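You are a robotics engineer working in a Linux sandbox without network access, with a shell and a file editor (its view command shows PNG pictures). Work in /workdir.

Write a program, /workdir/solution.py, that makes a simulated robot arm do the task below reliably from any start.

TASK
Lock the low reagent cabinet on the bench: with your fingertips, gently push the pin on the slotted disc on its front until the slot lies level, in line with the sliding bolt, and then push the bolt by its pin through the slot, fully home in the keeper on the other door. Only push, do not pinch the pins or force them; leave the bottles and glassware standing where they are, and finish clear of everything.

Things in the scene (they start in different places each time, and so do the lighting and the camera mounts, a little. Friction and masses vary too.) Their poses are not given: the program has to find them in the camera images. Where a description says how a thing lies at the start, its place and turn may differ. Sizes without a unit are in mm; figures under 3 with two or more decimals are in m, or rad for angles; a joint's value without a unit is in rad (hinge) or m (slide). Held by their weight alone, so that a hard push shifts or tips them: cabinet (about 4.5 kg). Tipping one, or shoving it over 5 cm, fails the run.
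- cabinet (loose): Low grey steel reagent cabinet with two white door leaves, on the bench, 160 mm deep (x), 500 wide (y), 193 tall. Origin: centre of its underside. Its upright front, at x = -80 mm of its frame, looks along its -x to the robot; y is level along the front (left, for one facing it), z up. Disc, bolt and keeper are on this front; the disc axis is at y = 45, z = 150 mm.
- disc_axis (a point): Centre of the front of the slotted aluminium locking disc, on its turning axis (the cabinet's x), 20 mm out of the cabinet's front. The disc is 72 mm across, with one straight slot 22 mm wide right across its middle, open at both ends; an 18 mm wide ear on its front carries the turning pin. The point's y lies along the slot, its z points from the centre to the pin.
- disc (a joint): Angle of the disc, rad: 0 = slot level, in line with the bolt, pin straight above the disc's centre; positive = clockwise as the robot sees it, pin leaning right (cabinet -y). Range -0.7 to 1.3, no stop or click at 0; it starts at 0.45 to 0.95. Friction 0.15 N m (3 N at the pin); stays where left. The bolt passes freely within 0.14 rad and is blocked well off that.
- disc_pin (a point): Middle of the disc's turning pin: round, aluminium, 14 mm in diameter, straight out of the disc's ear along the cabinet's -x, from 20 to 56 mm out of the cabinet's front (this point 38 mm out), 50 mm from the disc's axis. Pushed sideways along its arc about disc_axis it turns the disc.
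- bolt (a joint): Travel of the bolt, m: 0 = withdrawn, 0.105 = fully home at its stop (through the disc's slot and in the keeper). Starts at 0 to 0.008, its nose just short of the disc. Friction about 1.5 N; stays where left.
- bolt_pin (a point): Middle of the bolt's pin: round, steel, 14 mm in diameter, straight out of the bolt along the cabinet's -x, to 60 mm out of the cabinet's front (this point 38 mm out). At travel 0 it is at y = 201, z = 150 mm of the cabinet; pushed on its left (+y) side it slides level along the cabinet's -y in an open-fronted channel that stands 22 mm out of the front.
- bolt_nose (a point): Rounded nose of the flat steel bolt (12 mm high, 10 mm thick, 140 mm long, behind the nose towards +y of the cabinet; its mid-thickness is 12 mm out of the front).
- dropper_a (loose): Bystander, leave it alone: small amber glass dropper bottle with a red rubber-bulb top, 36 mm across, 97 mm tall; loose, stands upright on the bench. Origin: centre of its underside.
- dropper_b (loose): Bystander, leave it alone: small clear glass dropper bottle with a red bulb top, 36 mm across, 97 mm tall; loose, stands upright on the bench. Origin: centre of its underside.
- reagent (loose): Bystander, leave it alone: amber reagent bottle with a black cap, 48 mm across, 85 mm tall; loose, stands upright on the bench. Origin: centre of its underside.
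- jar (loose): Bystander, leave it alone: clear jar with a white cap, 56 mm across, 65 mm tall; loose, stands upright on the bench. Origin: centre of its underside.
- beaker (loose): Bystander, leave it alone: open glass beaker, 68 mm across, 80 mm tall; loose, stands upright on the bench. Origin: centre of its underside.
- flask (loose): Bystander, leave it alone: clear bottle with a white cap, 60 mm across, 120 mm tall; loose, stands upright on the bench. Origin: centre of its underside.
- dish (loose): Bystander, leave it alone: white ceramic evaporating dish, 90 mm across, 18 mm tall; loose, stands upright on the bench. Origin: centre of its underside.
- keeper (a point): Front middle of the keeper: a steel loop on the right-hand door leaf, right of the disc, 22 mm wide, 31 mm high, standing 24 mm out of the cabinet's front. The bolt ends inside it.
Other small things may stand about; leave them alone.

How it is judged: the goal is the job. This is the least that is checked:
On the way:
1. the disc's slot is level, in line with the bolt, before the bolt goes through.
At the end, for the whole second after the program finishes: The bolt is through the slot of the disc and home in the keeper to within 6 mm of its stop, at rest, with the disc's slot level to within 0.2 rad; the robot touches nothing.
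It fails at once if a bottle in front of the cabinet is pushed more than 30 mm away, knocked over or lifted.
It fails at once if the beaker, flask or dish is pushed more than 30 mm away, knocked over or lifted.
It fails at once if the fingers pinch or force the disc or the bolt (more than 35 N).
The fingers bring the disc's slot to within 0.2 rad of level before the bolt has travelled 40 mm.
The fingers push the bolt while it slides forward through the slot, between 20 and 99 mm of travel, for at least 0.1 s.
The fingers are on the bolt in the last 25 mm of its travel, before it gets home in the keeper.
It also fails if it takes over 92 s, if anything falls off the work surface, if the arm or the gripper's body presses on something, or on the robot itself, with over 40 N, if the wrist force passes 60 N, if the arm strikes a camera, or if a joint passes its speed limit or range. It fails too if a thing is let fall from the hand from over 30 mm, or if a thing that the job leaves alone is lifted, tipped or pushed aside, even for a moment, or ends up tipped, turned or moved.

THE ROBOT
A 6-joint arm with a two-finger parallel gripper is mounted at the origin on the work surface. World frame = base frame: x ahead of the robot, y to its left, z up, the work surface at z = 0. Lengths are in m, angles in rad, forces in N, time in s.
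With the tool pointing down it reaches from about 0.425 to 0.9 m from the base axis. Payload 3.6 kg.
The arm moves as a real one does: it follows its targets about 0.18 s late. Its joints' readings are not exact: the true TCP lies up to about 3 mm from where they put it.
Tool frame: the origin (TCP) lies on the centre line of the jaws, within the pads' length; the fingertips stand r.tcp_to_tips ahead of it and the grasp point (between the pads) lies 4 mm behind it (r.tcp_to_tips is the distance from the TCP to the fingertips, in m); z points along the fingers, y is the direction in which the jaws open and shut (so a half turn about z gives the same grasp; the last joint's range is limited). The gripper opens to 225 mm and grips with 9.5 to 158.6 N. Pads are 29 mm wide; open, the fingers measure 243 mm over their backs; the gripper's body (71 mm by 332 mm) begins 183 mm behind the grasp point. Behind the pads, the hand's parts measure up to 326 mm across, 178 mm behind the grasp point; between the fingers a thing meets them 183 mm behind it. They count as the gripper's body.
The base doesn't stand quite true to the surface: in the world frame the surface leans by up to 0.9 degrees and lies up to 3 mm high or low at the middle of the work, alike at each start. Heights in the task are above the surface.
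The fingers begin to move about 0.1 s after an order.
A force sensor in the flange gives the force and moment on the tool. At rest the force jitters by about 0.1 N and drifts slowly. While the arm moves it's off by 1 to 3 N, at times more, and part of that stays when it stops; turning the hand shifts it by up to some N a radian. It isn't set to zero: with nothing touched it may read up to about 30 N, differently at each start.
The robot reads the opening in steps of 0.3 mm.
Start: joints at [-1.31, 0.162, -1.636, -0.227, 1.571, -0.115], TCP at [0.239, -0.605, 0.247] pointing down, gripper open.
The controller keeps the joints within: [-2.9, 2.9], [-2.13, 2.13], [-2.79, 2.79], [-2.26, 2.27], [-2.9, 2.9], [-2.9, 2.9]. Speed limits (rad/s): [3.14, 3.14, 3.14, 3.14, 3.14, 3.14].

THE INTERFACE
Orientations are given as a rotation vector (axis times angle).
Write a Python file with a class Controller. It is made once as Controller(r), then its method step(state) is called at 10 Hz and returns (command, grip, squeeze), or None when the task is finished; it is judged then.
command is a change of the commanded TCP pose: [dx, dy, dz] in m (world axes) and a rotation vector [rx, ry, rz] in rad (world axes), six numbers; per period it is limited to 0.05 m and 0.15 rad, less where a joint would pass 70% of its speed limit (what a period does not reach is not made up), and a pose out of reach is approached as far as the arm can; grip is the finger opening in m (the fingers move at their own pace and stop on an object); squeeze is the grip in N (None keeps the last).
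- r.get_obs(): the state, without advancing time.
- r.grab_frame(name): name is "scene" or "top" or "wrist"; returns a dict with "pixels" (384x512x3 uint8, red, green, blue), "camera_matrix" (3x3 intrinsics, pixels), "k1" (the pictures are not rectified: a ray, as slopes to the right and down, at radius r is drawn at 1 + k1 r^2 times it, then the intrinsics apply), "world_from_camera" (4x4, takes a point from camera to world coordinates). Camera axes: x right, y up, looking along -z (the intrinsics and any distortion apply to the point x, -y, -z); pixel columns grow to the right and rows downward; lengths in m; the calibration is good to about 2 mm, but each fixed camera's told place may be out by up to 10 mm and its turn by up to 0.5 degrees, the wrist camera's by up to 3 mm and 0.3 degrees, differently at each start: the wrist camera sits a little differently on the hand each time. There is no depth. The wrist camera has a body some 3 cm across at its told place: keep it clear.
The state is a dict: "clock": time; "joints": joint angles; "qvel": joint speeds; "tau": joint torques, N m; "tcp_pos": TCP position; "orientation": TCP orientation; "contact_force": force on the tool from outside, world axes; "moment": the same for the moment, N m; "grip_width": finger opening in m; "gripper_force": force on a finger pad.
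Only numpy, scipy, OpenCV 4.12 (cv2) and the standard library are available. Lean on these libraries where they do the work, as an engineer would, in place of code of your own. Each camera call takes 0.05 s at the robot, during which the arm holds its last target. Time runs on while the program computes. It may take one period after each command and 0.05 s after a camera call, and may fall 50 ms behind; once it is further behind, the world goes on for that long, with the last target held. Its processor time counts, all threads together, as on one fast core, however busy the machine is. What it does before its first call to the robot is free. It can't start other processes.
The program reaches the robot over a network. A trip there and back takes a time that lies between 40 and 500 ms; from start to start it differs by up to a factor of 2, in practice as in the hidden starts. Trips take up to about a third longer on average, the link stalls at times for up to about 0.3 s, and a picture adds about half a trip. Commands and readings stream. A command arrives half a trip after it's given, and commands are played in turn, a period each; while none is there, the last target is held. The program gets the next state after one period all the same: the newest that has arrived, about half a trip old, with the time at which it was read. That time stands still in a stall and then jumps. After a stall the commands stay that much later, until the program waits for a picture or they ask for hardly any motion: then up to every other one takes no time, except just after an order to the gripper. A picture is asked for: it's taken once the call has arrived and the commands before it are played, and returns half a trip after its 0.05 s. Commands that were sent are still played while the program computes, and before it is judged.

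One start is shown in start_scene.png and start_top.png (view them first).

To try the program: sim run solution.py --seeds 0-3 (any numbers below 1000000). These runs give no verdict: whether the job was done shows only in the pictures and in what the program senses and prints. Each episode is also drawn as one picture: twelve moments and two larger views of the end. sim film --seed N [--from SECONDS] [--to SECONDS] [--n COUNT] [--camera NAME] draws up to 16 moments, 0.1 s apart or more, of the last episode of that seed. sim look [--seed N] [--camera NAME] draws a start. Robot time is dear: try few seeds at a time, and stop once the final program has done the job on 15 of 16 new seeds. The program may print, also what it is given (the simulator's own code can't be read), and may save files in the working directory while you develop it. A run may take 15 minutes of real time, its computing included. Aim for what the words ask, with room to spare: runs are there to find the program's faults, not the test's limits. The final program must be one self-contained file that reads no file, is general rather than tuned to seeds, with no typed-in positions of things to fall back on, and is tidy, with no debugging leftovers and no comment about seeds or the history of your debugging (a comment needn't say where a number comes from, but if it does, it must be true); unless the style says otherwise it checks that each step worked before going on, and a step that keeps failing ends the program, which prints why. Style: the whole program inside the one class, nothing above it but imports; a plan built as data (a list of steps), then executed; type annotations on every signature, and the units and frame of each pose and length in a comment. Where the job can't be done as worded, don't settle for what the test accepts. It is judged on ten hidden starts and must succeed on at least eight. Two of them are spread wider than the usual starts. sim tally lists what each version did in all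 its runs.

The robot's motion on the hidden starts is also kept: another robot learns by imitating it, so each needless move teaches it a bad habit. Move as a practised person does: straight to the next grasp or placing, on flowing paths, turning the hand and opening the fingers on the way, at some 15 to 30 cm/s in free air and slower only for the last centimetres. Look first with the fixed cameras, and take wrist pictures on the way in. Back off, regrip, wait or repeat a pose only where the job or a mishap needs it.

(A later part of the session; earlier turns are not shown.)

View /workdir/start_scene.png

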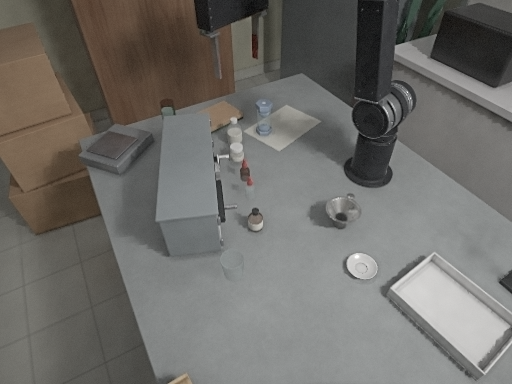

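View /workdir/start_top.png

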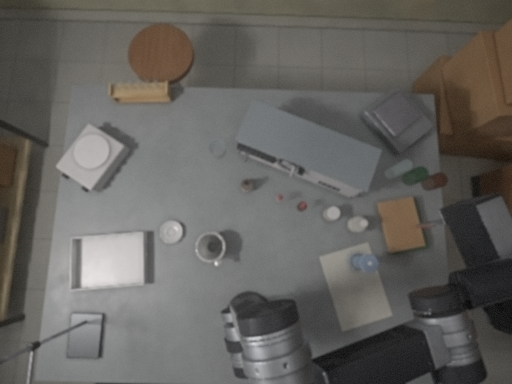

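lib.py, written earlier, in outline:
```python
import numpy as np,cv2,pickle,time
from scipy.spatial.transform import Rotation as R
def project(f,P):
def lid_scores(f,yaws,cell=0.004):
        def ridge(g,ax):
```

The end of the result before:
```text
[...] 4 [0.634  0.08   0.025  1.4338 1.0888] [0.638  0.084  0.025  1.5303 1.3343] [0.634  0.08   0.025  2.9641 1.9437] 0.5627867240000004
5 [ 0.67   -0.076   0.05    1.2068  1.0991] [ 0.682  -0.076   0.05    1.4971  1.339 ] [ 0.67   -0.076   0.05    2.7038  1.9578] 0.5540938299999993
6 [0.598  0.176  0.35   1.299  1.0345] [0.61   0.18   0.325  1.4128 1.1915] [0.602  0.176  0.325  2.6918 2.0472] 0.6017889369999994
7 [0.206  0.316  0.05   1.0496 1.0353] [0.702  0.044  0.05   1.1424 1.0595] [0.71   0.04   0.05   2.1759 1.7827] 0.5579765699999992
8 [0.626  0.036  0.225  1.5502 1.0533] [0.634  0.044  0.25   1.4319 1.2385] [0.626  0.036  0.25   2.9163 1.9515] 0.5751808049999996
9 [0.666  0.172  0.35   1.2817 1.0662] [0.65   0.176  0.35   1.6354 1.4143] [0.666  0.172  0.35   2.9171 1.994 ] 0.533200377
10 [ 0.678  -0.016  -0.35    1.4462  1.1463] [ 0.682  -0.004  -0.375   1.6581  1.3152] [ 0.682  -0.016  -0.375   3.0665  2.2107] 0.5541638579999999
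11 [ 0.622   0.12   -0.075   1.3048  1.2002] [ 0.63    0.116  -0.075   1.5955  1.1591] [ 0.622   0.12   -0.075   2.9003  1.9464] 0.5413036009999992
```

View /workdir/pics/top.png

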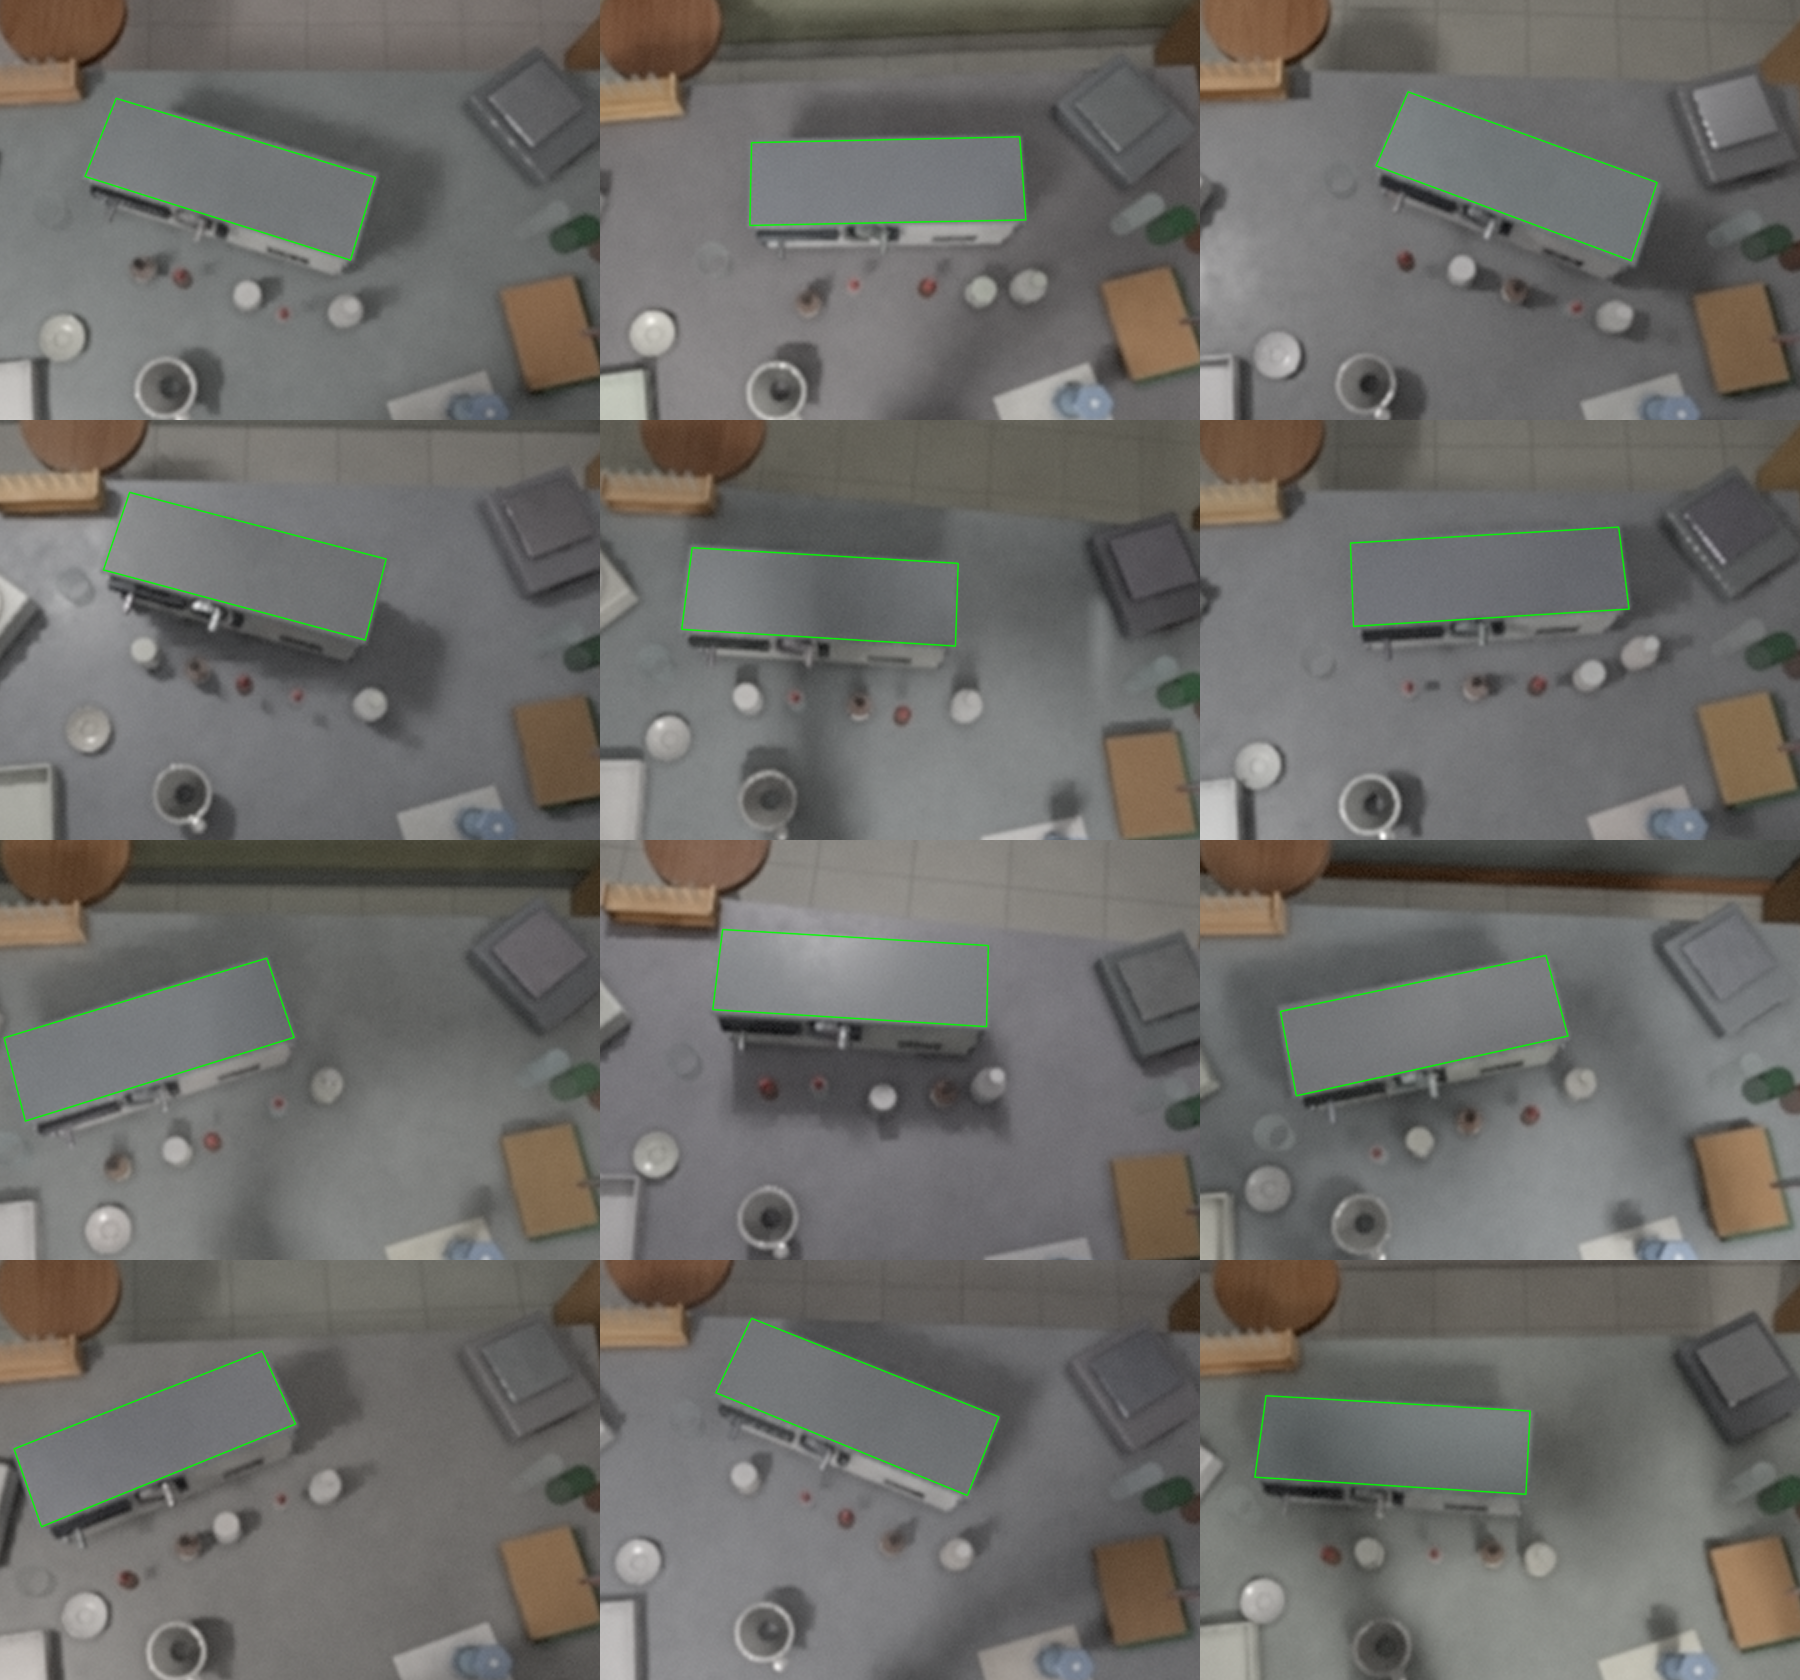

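```bash
cd /workdir; (cat lib.py; cat <<'E'
class Controller:
    def __init__(s,r):
        s.r=r;s.g=s.run();s.log=[];s.fr=[]
    def step(s,st):
        s.st=st;s.log.append(st)
        c=next(s.g,None)
        if c is None:
            pickle.dump((s.log,s.fr,s.pose),open(f'/workdir/data/e_{int(s.pose[0]*1000)}_{int(s.pose[1]*1000)}.pkl','wb'));return None
        return c,0.0,20
    def go(s,p,Q,v=0.2):
        p0,Q0=s.p,s.Q;w=(Q*Q0.inv()).as_rotvec()
        n=int(max(np.linalg.norm(p-p0)/v,np.linalg.norm(w)/0.6,0.4)*15)
        u=np.linspace(0,1,n+1);u=u*u*(3-2*u)
        for d in np.diff(u): yield np.r_[(p-p0)*d,w*d]
        s.p,s.Q=p,Q
    def run(s):
        s.p=np.array(s.st['tcp_pos']);s.Q=R.from_rotvec(s.st['orientation'])
        yaws=np.arange(-0.6,0.61,0.025)
        S={n:lid_scores(s.r.grab_frame(n),yaws) for n in('top','scene')}
        J=S['top'][0]+np.array([cv2.dilate(a,np.ones((9,9))) for a in S['scene'][0]])
        k=np.unravel_index(J.argmax(),J.shape);s.pose=pose=np.array([S['top'][1][k[1]],S['top'][2][k[2]],yaws[k[0]]])
        C=R.from_rotvec([0,0,pose[2]])
        print(pose)
        for out,y,z,t in [(0.10,-0.03,0.26,35),(0.10,-0.03,0.20,35),(0.10,-0.03,0.20,50),(0.12,0.12,0.18,60),(0.10,0.22,0.18,40)]:
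            t=np.radians(t)
            Q=C*R.from_matrix(np.array([[np.cos(t),0,np.sin(t)],[0,-1,0],[np.sin(t),0,-np.cos(t)]]).T)
            p=C.apply([-0.08-out,y,z])+[pose[0],pose[1],0]
            yield from s.go(p,Q)
            for _ in range(3): yield np.zeros(6)
            t0=s.st['clock']
            f=s.r.grab_frame('wrist');s.fr.append(f)
            yield np.zeros(6)
            print(t0,s.st['clock'],s.st['tcp_pos']-p,s.st['joints'],s.st['contact_force'])
E
) > ex.py; sim run ex.py --seeds 0,7; ls data pics
```

```text
seed 0: ran (16.93 s, 0.17 s of it while the program computed)
  peaks (forces smoothed over 0.04 s; joint_speed as a share of its limit): {'wrist_N': 2.28, 'joint_speed': 0.46}
  printed:
    [ 0.642  0.028 -0.325]
    6.7917 7.6917 [ 0.0001 -0.0003  0.0005] [ 0.1943 -0.4894 -2.726  -1.213   1.2816  0.4377] [  2.1268  11.0204 -25.7915]
    8.5583 9.35 [0.0088 0.0065 0.0179] [ 0.2137 -0.28   -2.7895 -1.4547  1.2699  0.4628] [  1.6141  10.7502 -25.3255]
    10.225 11.0333 [0.0384 0.033  0.0643] [ 0.4265 -0.0701 -2.7894 -1.7508  1.017   0.6009] [  2.6145  10.5276 -26.7524]
    12.3833 13.2583 [0.0383 0.0329 0.0643] [ 0.806   0.3409 -2.602  -1.8588  0.696   0.9314] [  3.8948   9.9357 -27.2562]
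    14.3333 15.225 [0.0383 0.0329 0.064 ] [ 0.7008  0.1525 -2.1209 -1.0033  1.0195  0.9602] [  1.678   10.9866 -25.8073]
seed 7: ran (15.87 s, 0.16 s of it while the program computed)
  peaks (forces smoothed over 0.04 s; joint_speed as a share of its limit): {'wrist_N': 2.56, 'joint_speed': 0.64}
  printed:
    [0.71  0.036 0.05 ]
    6.4917 7.125 [ 0.0001 -0.0003  0.0005] [-0.2852 -0.3143 -2.6968 -1.3969  1.7608 -0.2779] [ -0.3069 -11.4163   1.2138]
    8.0833 8.7833 [ 0.0074 -0.0009  0.008 ] [-0.2781 -0.0406 -2.7895 -1.7523  1.7549 -0.274 ] [ -0.4126 -11.3505   1.6139]
    9.6667 10.3 [ 0.0646 -0.0037  0.0474] [-0.2998  0.2845 -2.7893 -2.2623  1.8236 -0.2523] [ -0.8589 -10.8003   0.4973]
    11.75 12.4917 [ 0.0632 -0.0104  0.1147] [ 0.1381  0.1882 -2.7901 -2.2626  1.5214  0.0561] [ -0.5163 -11.3977   0.5112]
    13.5667 14.225 [ 0.0631 -0.0107  0.1153] [ 0.3404 -0.1118 -2.2822 -1.0955  1.4475  0.253 ] [ -0.7562 -11.4035   0.9835]
seed 0 drawn, picture: /workdir/pics/film_14_0.png
seed 7 drawn, picture: /workdir/pics/film_14_7.png
2 run
data:
e_642_28.pkl
e_710_36.pkl
s0.pkl
s1.pkl
s10.pkl
s11.pkl
s2.pkl
s3.pkl
s4.pkl
s5.pkl
s6.pkl
s7.pkl
s8.pkl
s9.pkl

pics:
film_14_0.png
film_14_7.png
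look_1.png
look_2.png
look_3.png
look_4.png
look_5.png
look_6.png
look_7.png
look_8.png
scene.png
top.png
```

```bash
cd /workdir; cat > k.py <<'E'
from lib import *
from scipy.optimize import least_squares
L=[];ims=[]
for n in('e_642_28','e_710_36'):
    log,fr,pose=pickle.load(open(f'data/{n}.pkl','rb'));L+=log
    ims.append(np.hstack([f['pixels'][...,::-1] for f in fr[:4]]))
cv2.imwrite('pics/w.png',np.vstack(ims))
q=np.array([s['joints'] for s in L]);P=np.array([s['tcp_pos'] for s in L]);O=R.from_rotvec([s['orientation'] for s in L])
import itertools
def rots(q,sg):
    ax=['z','y','y','y','z','x'];out=[];Q=R.identity(len(q))
    for i in range(6):
        Q=Q*R.from_euler(ax[i],sg[i]*q[:,i]);out.append(Q)
    return out
for s in itertools.product((1,-1),repeat=2):
    for off in (0,):
        sg=[1,1,-1,1,s[0],s[1]]
        qq=q.copy();qq[:,4]-=np.pi/2
        E=rots(qq,sg)[-1].inv()*O
        print(sg,(E*E[0].inv()).magnitude().max(),E[0].as_matrix().round(2).tolist())
        if (E*E[0].inv()).magnitude().max()<0.02:
            A=np.concatenate([np.tile(np.eye(3),(len(q),1,1))]+[r.as_matrix() for r in rots(qq,sg)],2).reshape(-1,21)
            x=np.linalg.lstsq(A,P.ravel(),rcond=1e-6)[0];print(x.reshape(-1,3),np.abs(A@x-P.ravel()).max())
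E
python k.py
```

View /workdir/pics/w.png

View /workdir/pics/film_14_0.png

```text
[1, 1, -1, 1, 1, 1] 1.702721428812104e-15 [[0.0, 0.0, 1.0], [0.0, -1.0, 0.0], [1.0, 0.0, -0.0]]
[[-0.     -0.      0.1399]
 [ 0.      0.0187  0.14  ]
 [ 0.      0.0187  0.4294]
 [ 0.      0.0187  0.3445]
 [ 0.      0.0187  0.1204]
 [ 0.1899  0.      0.1205]
 [ 0.1899  0.     -0.    ]] 1.3877787807814457e-15
[1, 1, -1, 1, 1, -1] 2.1511987321631136 [[0.0, 0.0, 1.0], [0.23, -0.97, 0.0], [0.97, 0.23, -0.0]]
[1, 1, -1, 1, -1, 1] 1.7495801300749751 [[-0.0, 0.0, 1.0], [-0.0, -1.0, 0.0], [1.0, 0.0, 0.0]]
[1, 1, -1, 1, -1, -1] 2.488403068195637 [[-0.0, 0.0, 1.0], [0.23, -0.97, 0.0], [0.97, 0.23, -0.0]]
```

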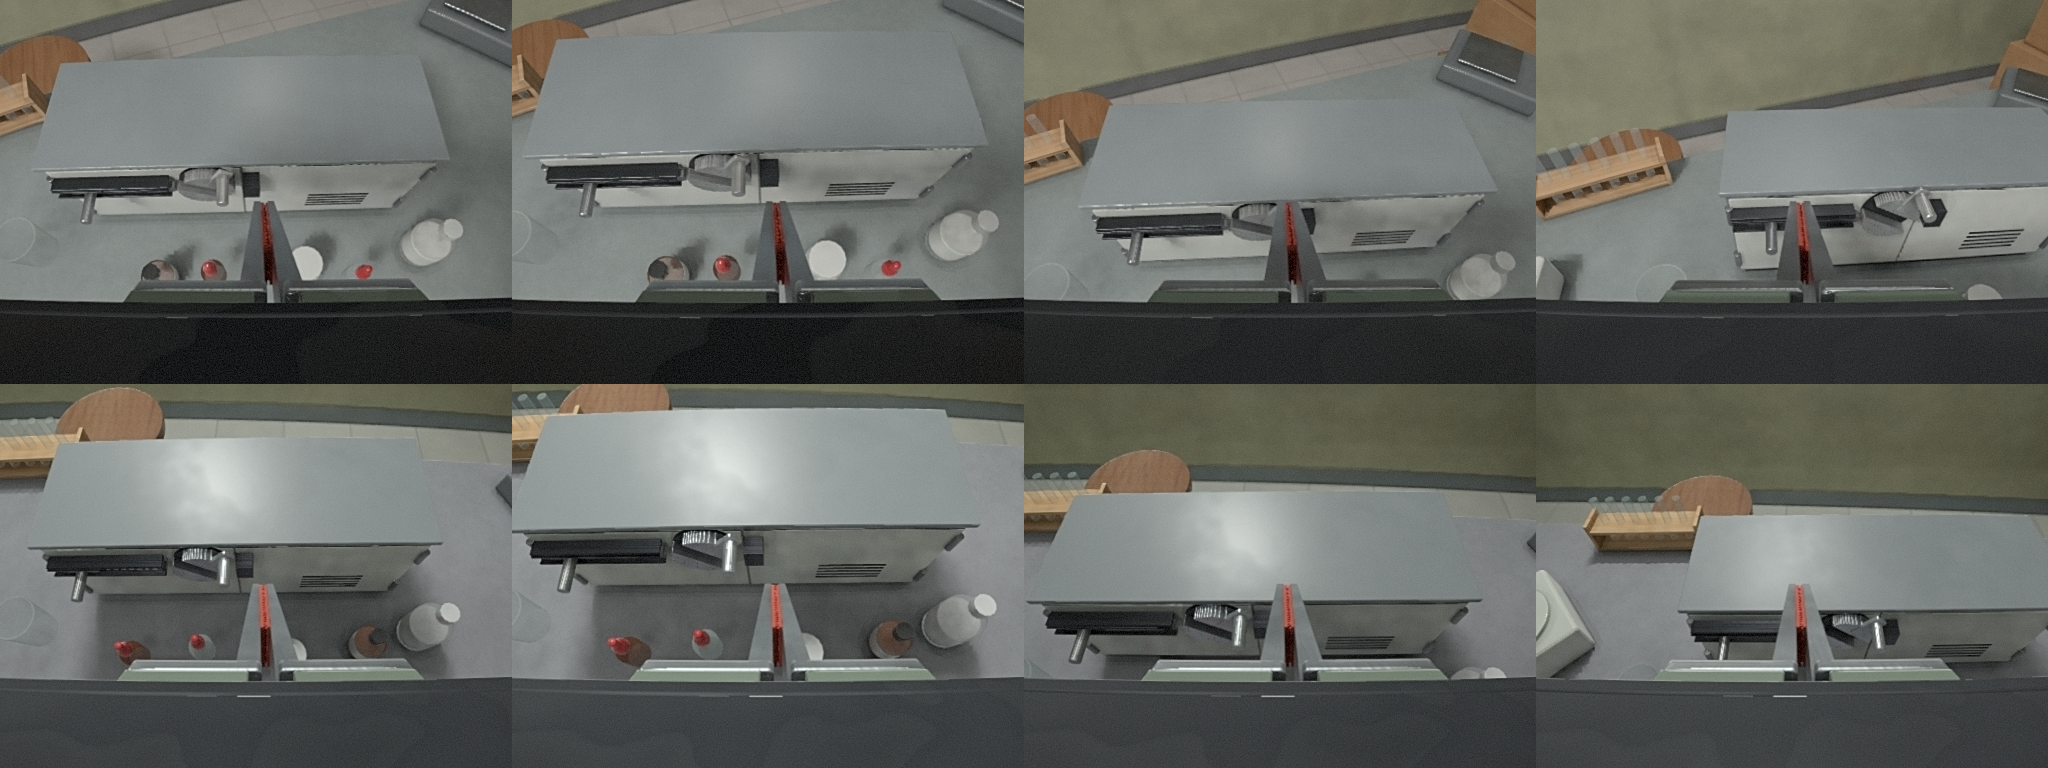

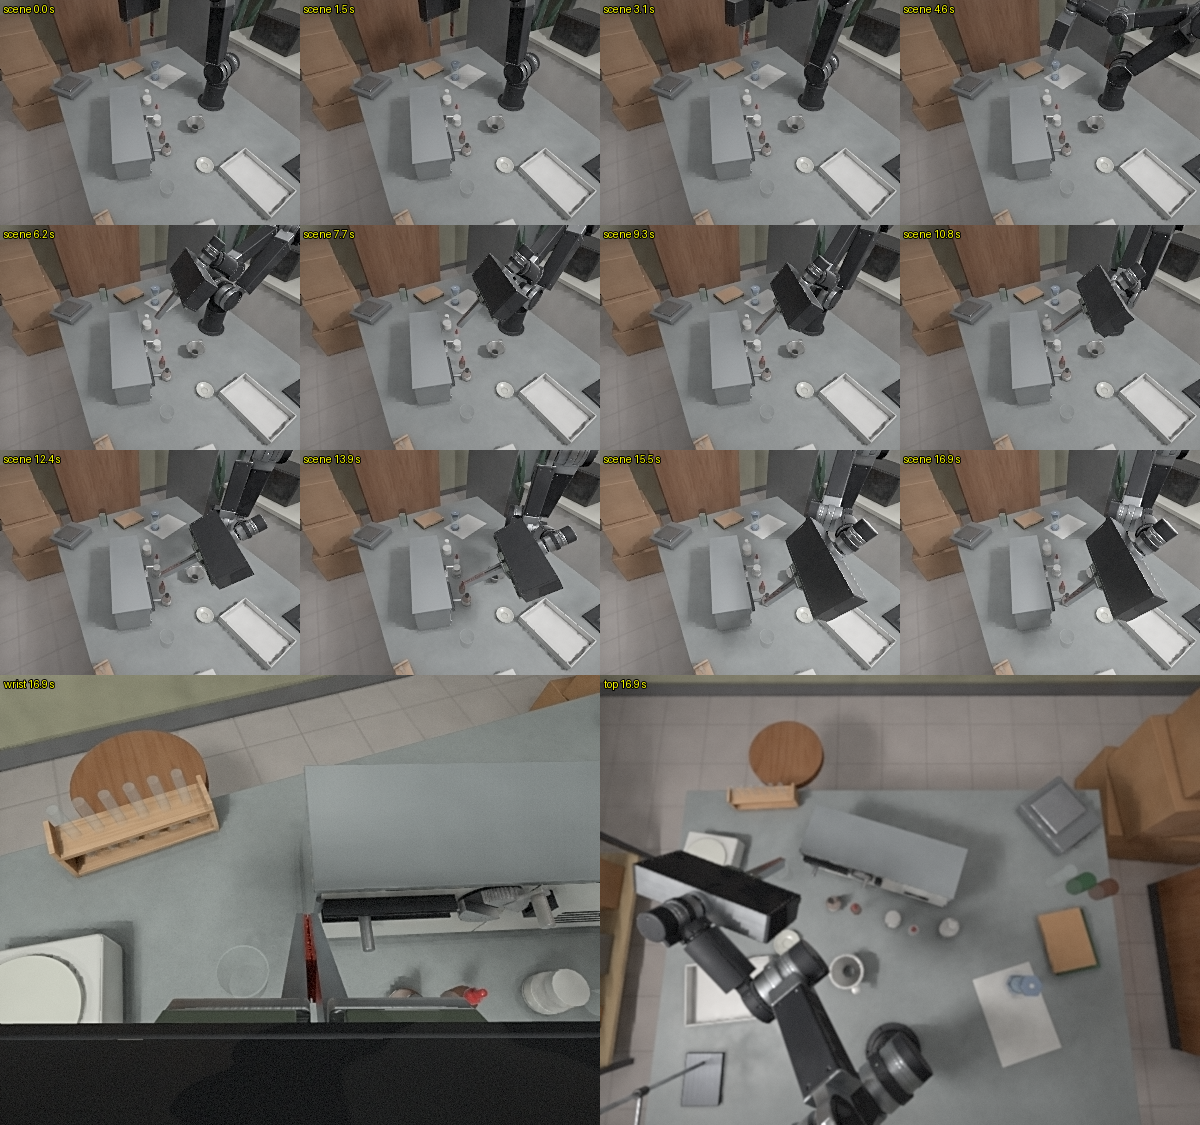

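```bash
cd /workdir; cat > z.py <<'E'
from lib import *
ims=[]
for n in('e_642_28','e_710_36'):
    log,fr,pose=pickle.load(open(f'data/{n}.pkl','rb'))
    ims.append(cv2.resize(fr[1]['pixels'][125:245,0:320,::-1],None,fx=6,fy=6,interpolation=cv2.INTER_CUBIC))
cv2.imwrite('pics/w.png',np.vstack(ims))
log,fr,pose=pickle.load(open(f'data/e_642_28.pkl','rb'))
cv2.imwrite('pics/w2.png',np.vstack([cv2.resize(fr[k]['pixels'][y:y+120,170:490,::-1],None,fx=6,fy=6,interpolation=cv2.INTER_CUBIC) for k,y in((3,170),(1,130))]))
E
python z.py
```

View /workdir/pics/w.png

View /workdir/pics/w2.png

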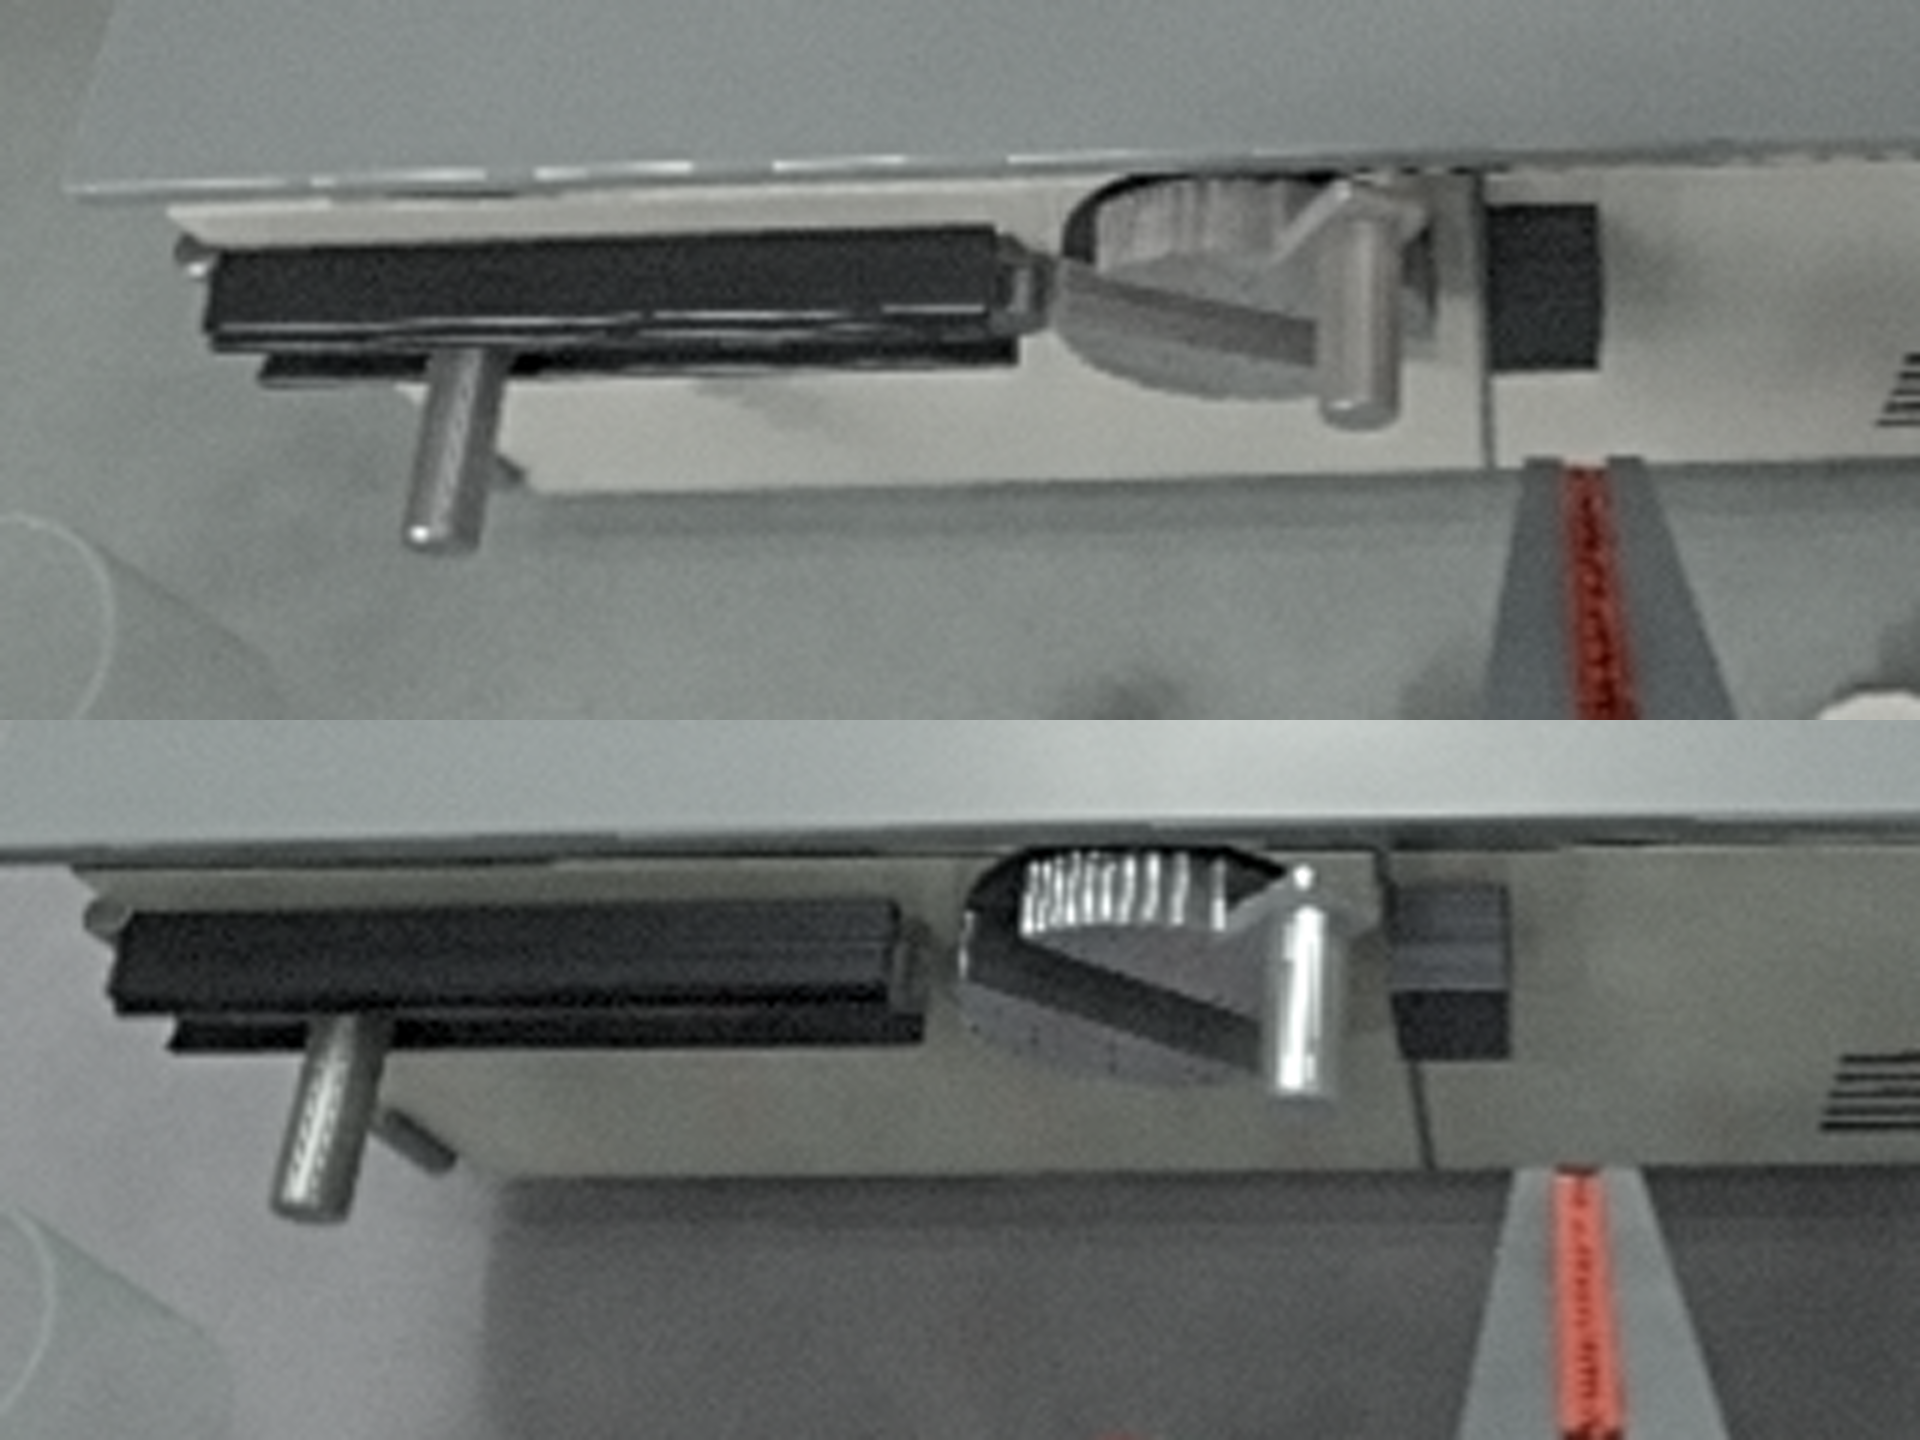

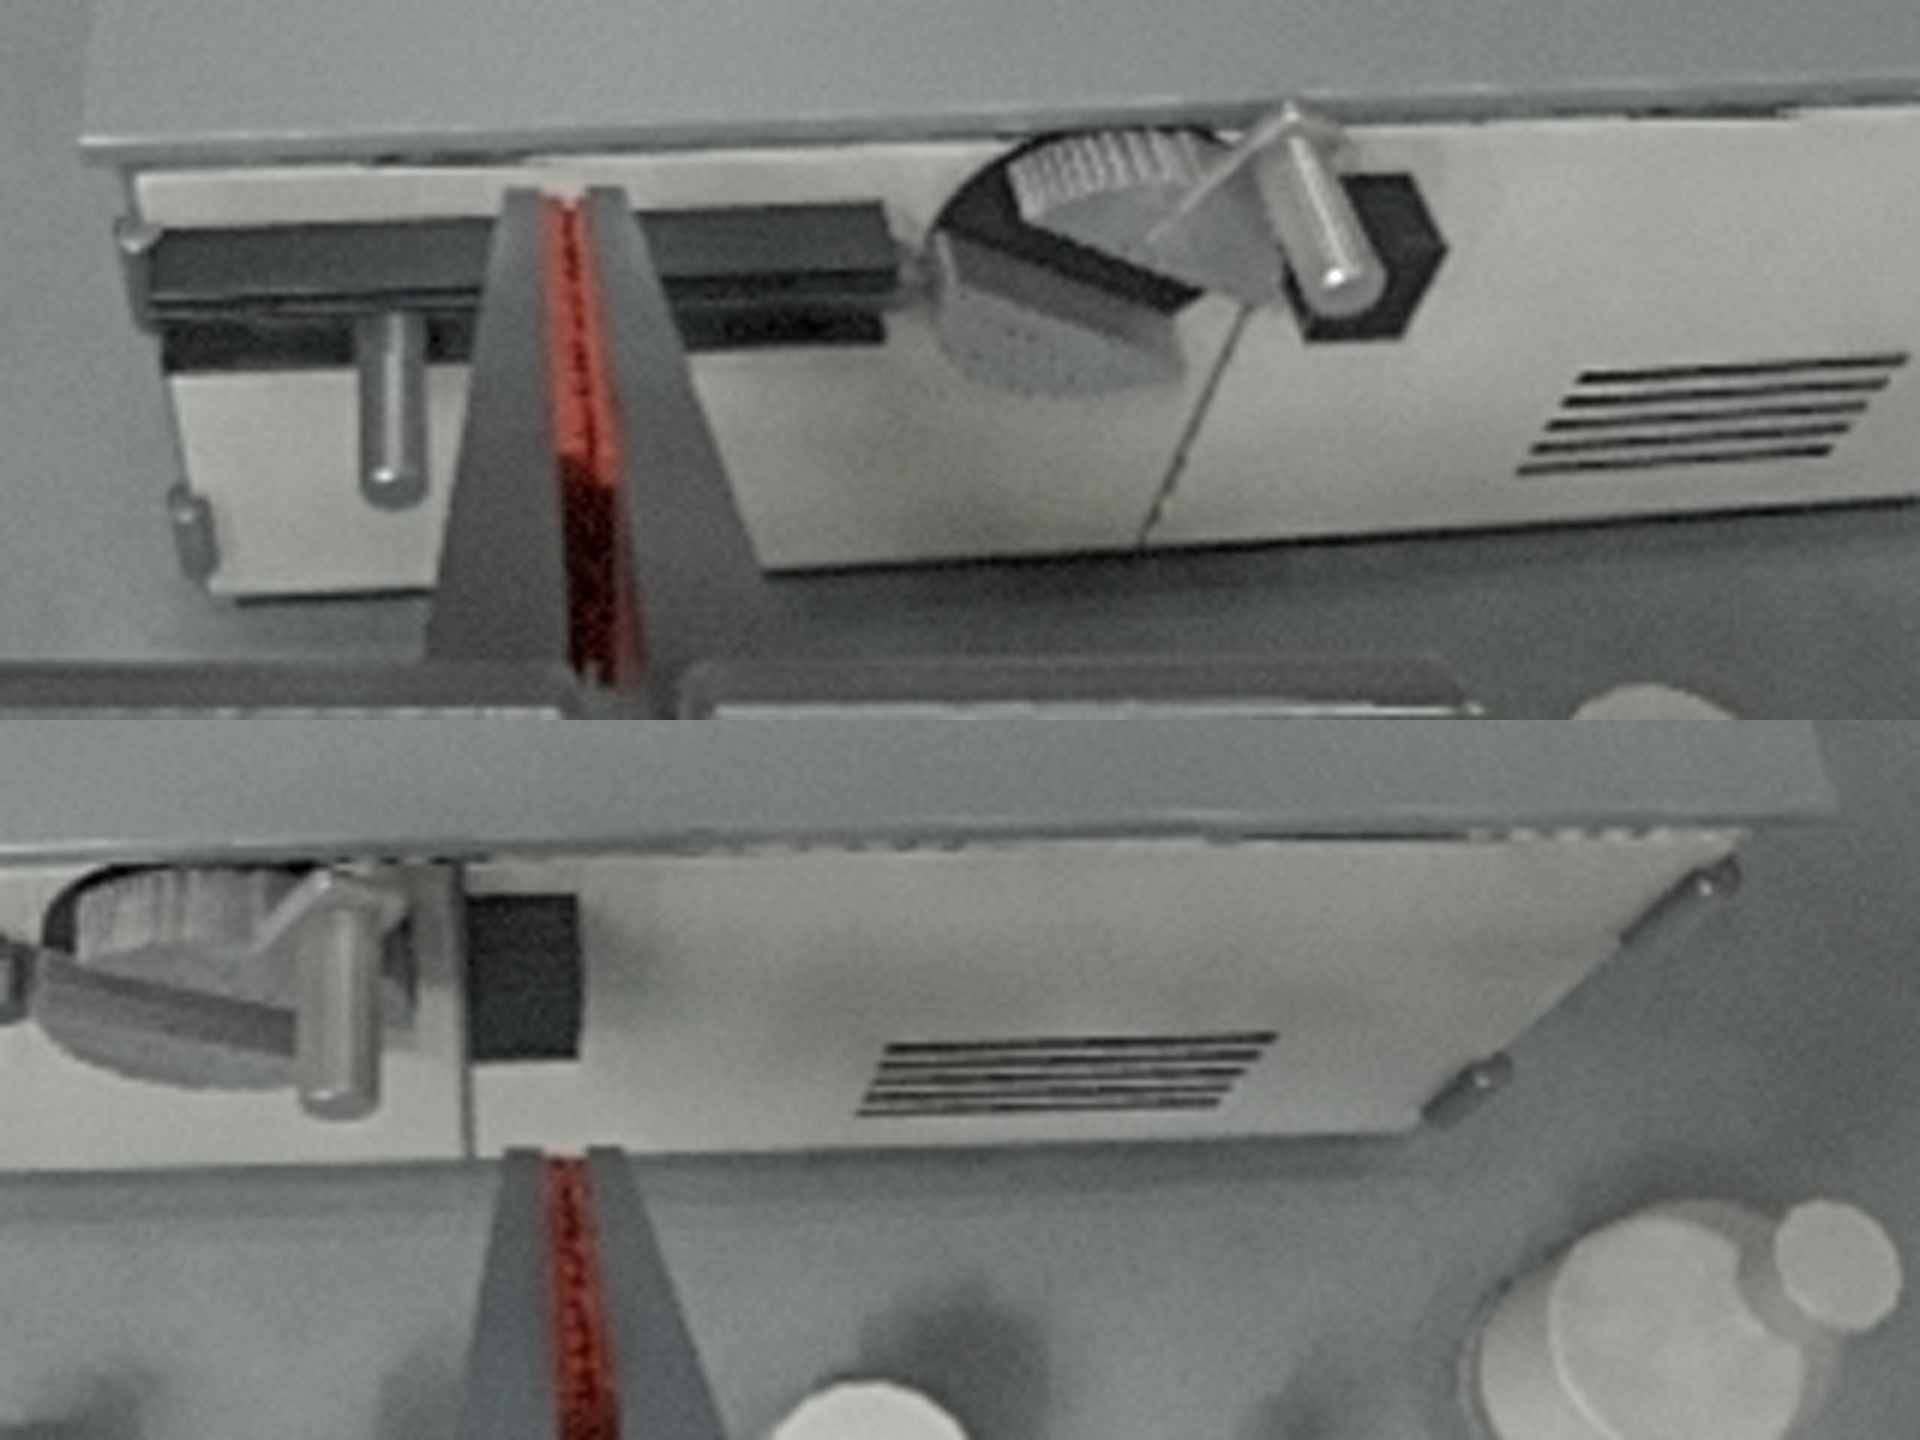

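```bash
cd /workdir; cat > m.py <<'E'
from lib import *
from scipy.optimize import least_squares
log,fr,pose=pickle.load(open('data/e_642_28.pkl','rb'))
z=lambda x,y,x0,y0:((x+.5)/6-.5+x0,(y+.5)/6-.5+y0)
A=lambda x,y:z(x,y,0,125)
B=lambda x,y:z(x,y,170,170)
C=lambda x,y:z(x,y-720,170,130)
# name, view, pixel, model(params)
obs=[(1,A(62,190),lambda p:(-80,250,193)),(3,B(78,140),lambda p:(-80,250,193)),(1,C(1838,805),lambda p:(-80,-250,193)),
(1,A(995,227),lambda p:(-80,p['c0'],150+p['ch'])),(3,B(883,203),lambda p:(-80,p['c0'],150+p['ch'])),
(1,A(215,252),lambda p:(-80,p['c1'],150+p['ch'])),(3,B(150,230),lambda p:(-80,p['c1'],150+p['ch'])),
(1,A(1018,366),lambda p:(-102,p['c0'],150-p['ch'])),(3,B(885,343),lambda p:(-102,p['c0'],150-p['ch'])),
(1,A(258,386),lambda p:(-102,p['c1'],150-p['ch'])),(3,B(163,375),lambda p:(-102,p['c1'],150-p['ch'])),
(1,A(1598,204),lambda p:(-80,p['k']-11,165.5)),(3,B(1412,173),lambda p:(-80,p['k']-11,165.5)),
(1,A(1600,370),lambda p:(-104,p['k']-11,134.5)),(3,B(1402,338),lambda p:(-104,p['k']-11,134.5)),(3,B(1307,342),lambda p:(-104,p['k']+11,134.5)),
(1,A(1490,467),lambda p:(-80,p['g'],p['db'])),(3,B(1140,545),lambda p:(-80,p['g'],p['db'])),
(1,C(886,1049),lambda p:(-80,p['v0'],p['vt'])),(3,B(1578,378),lambda p:(-80,p['v0'],p['vt'])),
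(1,C(1279,1036),lambda p:(-80,p['v1'],p['vt'])),(3,B(1908,358),lambda p:(-80,p['v1'],p['vt'])),
(1,C(856,1113),lambda p:(-80,p['v0'],p['vb'])),(3,B(1517,471),lambda p:(-80,p['v0'],p['vb'])),
(1,C(1218,1102),lambda p:(-80,p['v1'],p['vb'])),(3,B(1830,451),lambda p:(-80,p['v1'],p['vb'])),
(1,A(440,535),lambda p:(-140,201-p['b'],150)),(3,B(392,483),lambda p:(-140,201-p['b'],150)),
(1,A(1360,410),lambda p:(-136,45-50*np.sin(p['a']),150+50*np.cos(p['a']))),(3,B(1347,285),lambda p:(-136,45-50*np.sin(p['a']),150+50*np.cos(p['a']))),
(1,A(168,207),lambda p:(-80,p['dw'],p['dt'])),(3,B(137,177),lambda p:(-80,p['dw'],p['dt'])),(3,B(212,593),lambda p:(-80,p['dw'],p['db'])),(1,C(1745,830),lambda p:(-80,-p['dw'],p['dt'])),
]
P=dict(c0=95,c1=235,ch=12,k=-12,g=0,db=10,v0=-90,v1=-170,vt=70,vb=40,b=3,a=.7,dw=240,dt=185)
def res(x):
    p=dict(zip(P,x[9:]));o=[]
    for v,uv,m in obs:
        X=R.from_rotvec(x[3:6]).apply(np.array(m(p))/1000)+x[:3]
        T=fr[v]['world_from_camera'];X=X-T[:3,:3]@x[6:9]
        o.append(project(fr[v],X)-uv)
    return np.r_[np.ravel(o),x[6:9]/0.003]
s=least_squares(res,np.r_[pose[:2],0,0,0,pose[2],0,0,0,list(P.values())],x_scale='jac')
print(s.x[:9],dict(zip(P,s.x[9:].round(2).tolist())));print(s.fun[:-3].reshape(-1,2).round(1).tolist())
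E
python m.py
```

```text
[ 0.6301  0.0287  0.0063 -0.0096  0.0151 -0.307   0.0006  0.0031  0.0054] {'c0': 89.51, 'c1': 241.43, 'ch': 9.86, 'k': -13.17, 'g': -0.19, 'db': 17.79, 'v0': -95.31, 'v1': -184.74, 'vt': 83.55, 'vb': 42.56, 'b': 8.5, 'a': 0.56, 'dw': 242.25, 'dt': 176.72}
[[1.6, -3.9], [1.1, -3.2], [-0.9, -3.0], [0.2, -0.7], [0.1, -0.1], [1.5, -1.0], [-0.1, 0.2], [-0.9, 0.7], [0.7, 0.2], [0.0, 0.6], [-1.4, 0.2], [-0.3, -1.8], [0.1, -1.7], [-0.4, 1.0], [0.6, 0.7], [0.1, 0.9], [0.0, 0.1], [-0.0, -0.0], [-0.1, -0.4], [-0.1, -0.1], [-0.3, 0.1], [-0.2, -0.0], [0.4, -0.1], [-0.2, 0.1], [0.5, 0.2], [0.0, 0.1], [-0.7, 3.0], [0.8, 2.3], [-1.5, 2.9], [0.5, 2.3], [-0.2, -0.1], [-0.3, -0.1], [0.2, -0.1], [-0.3, 0.3]]
```

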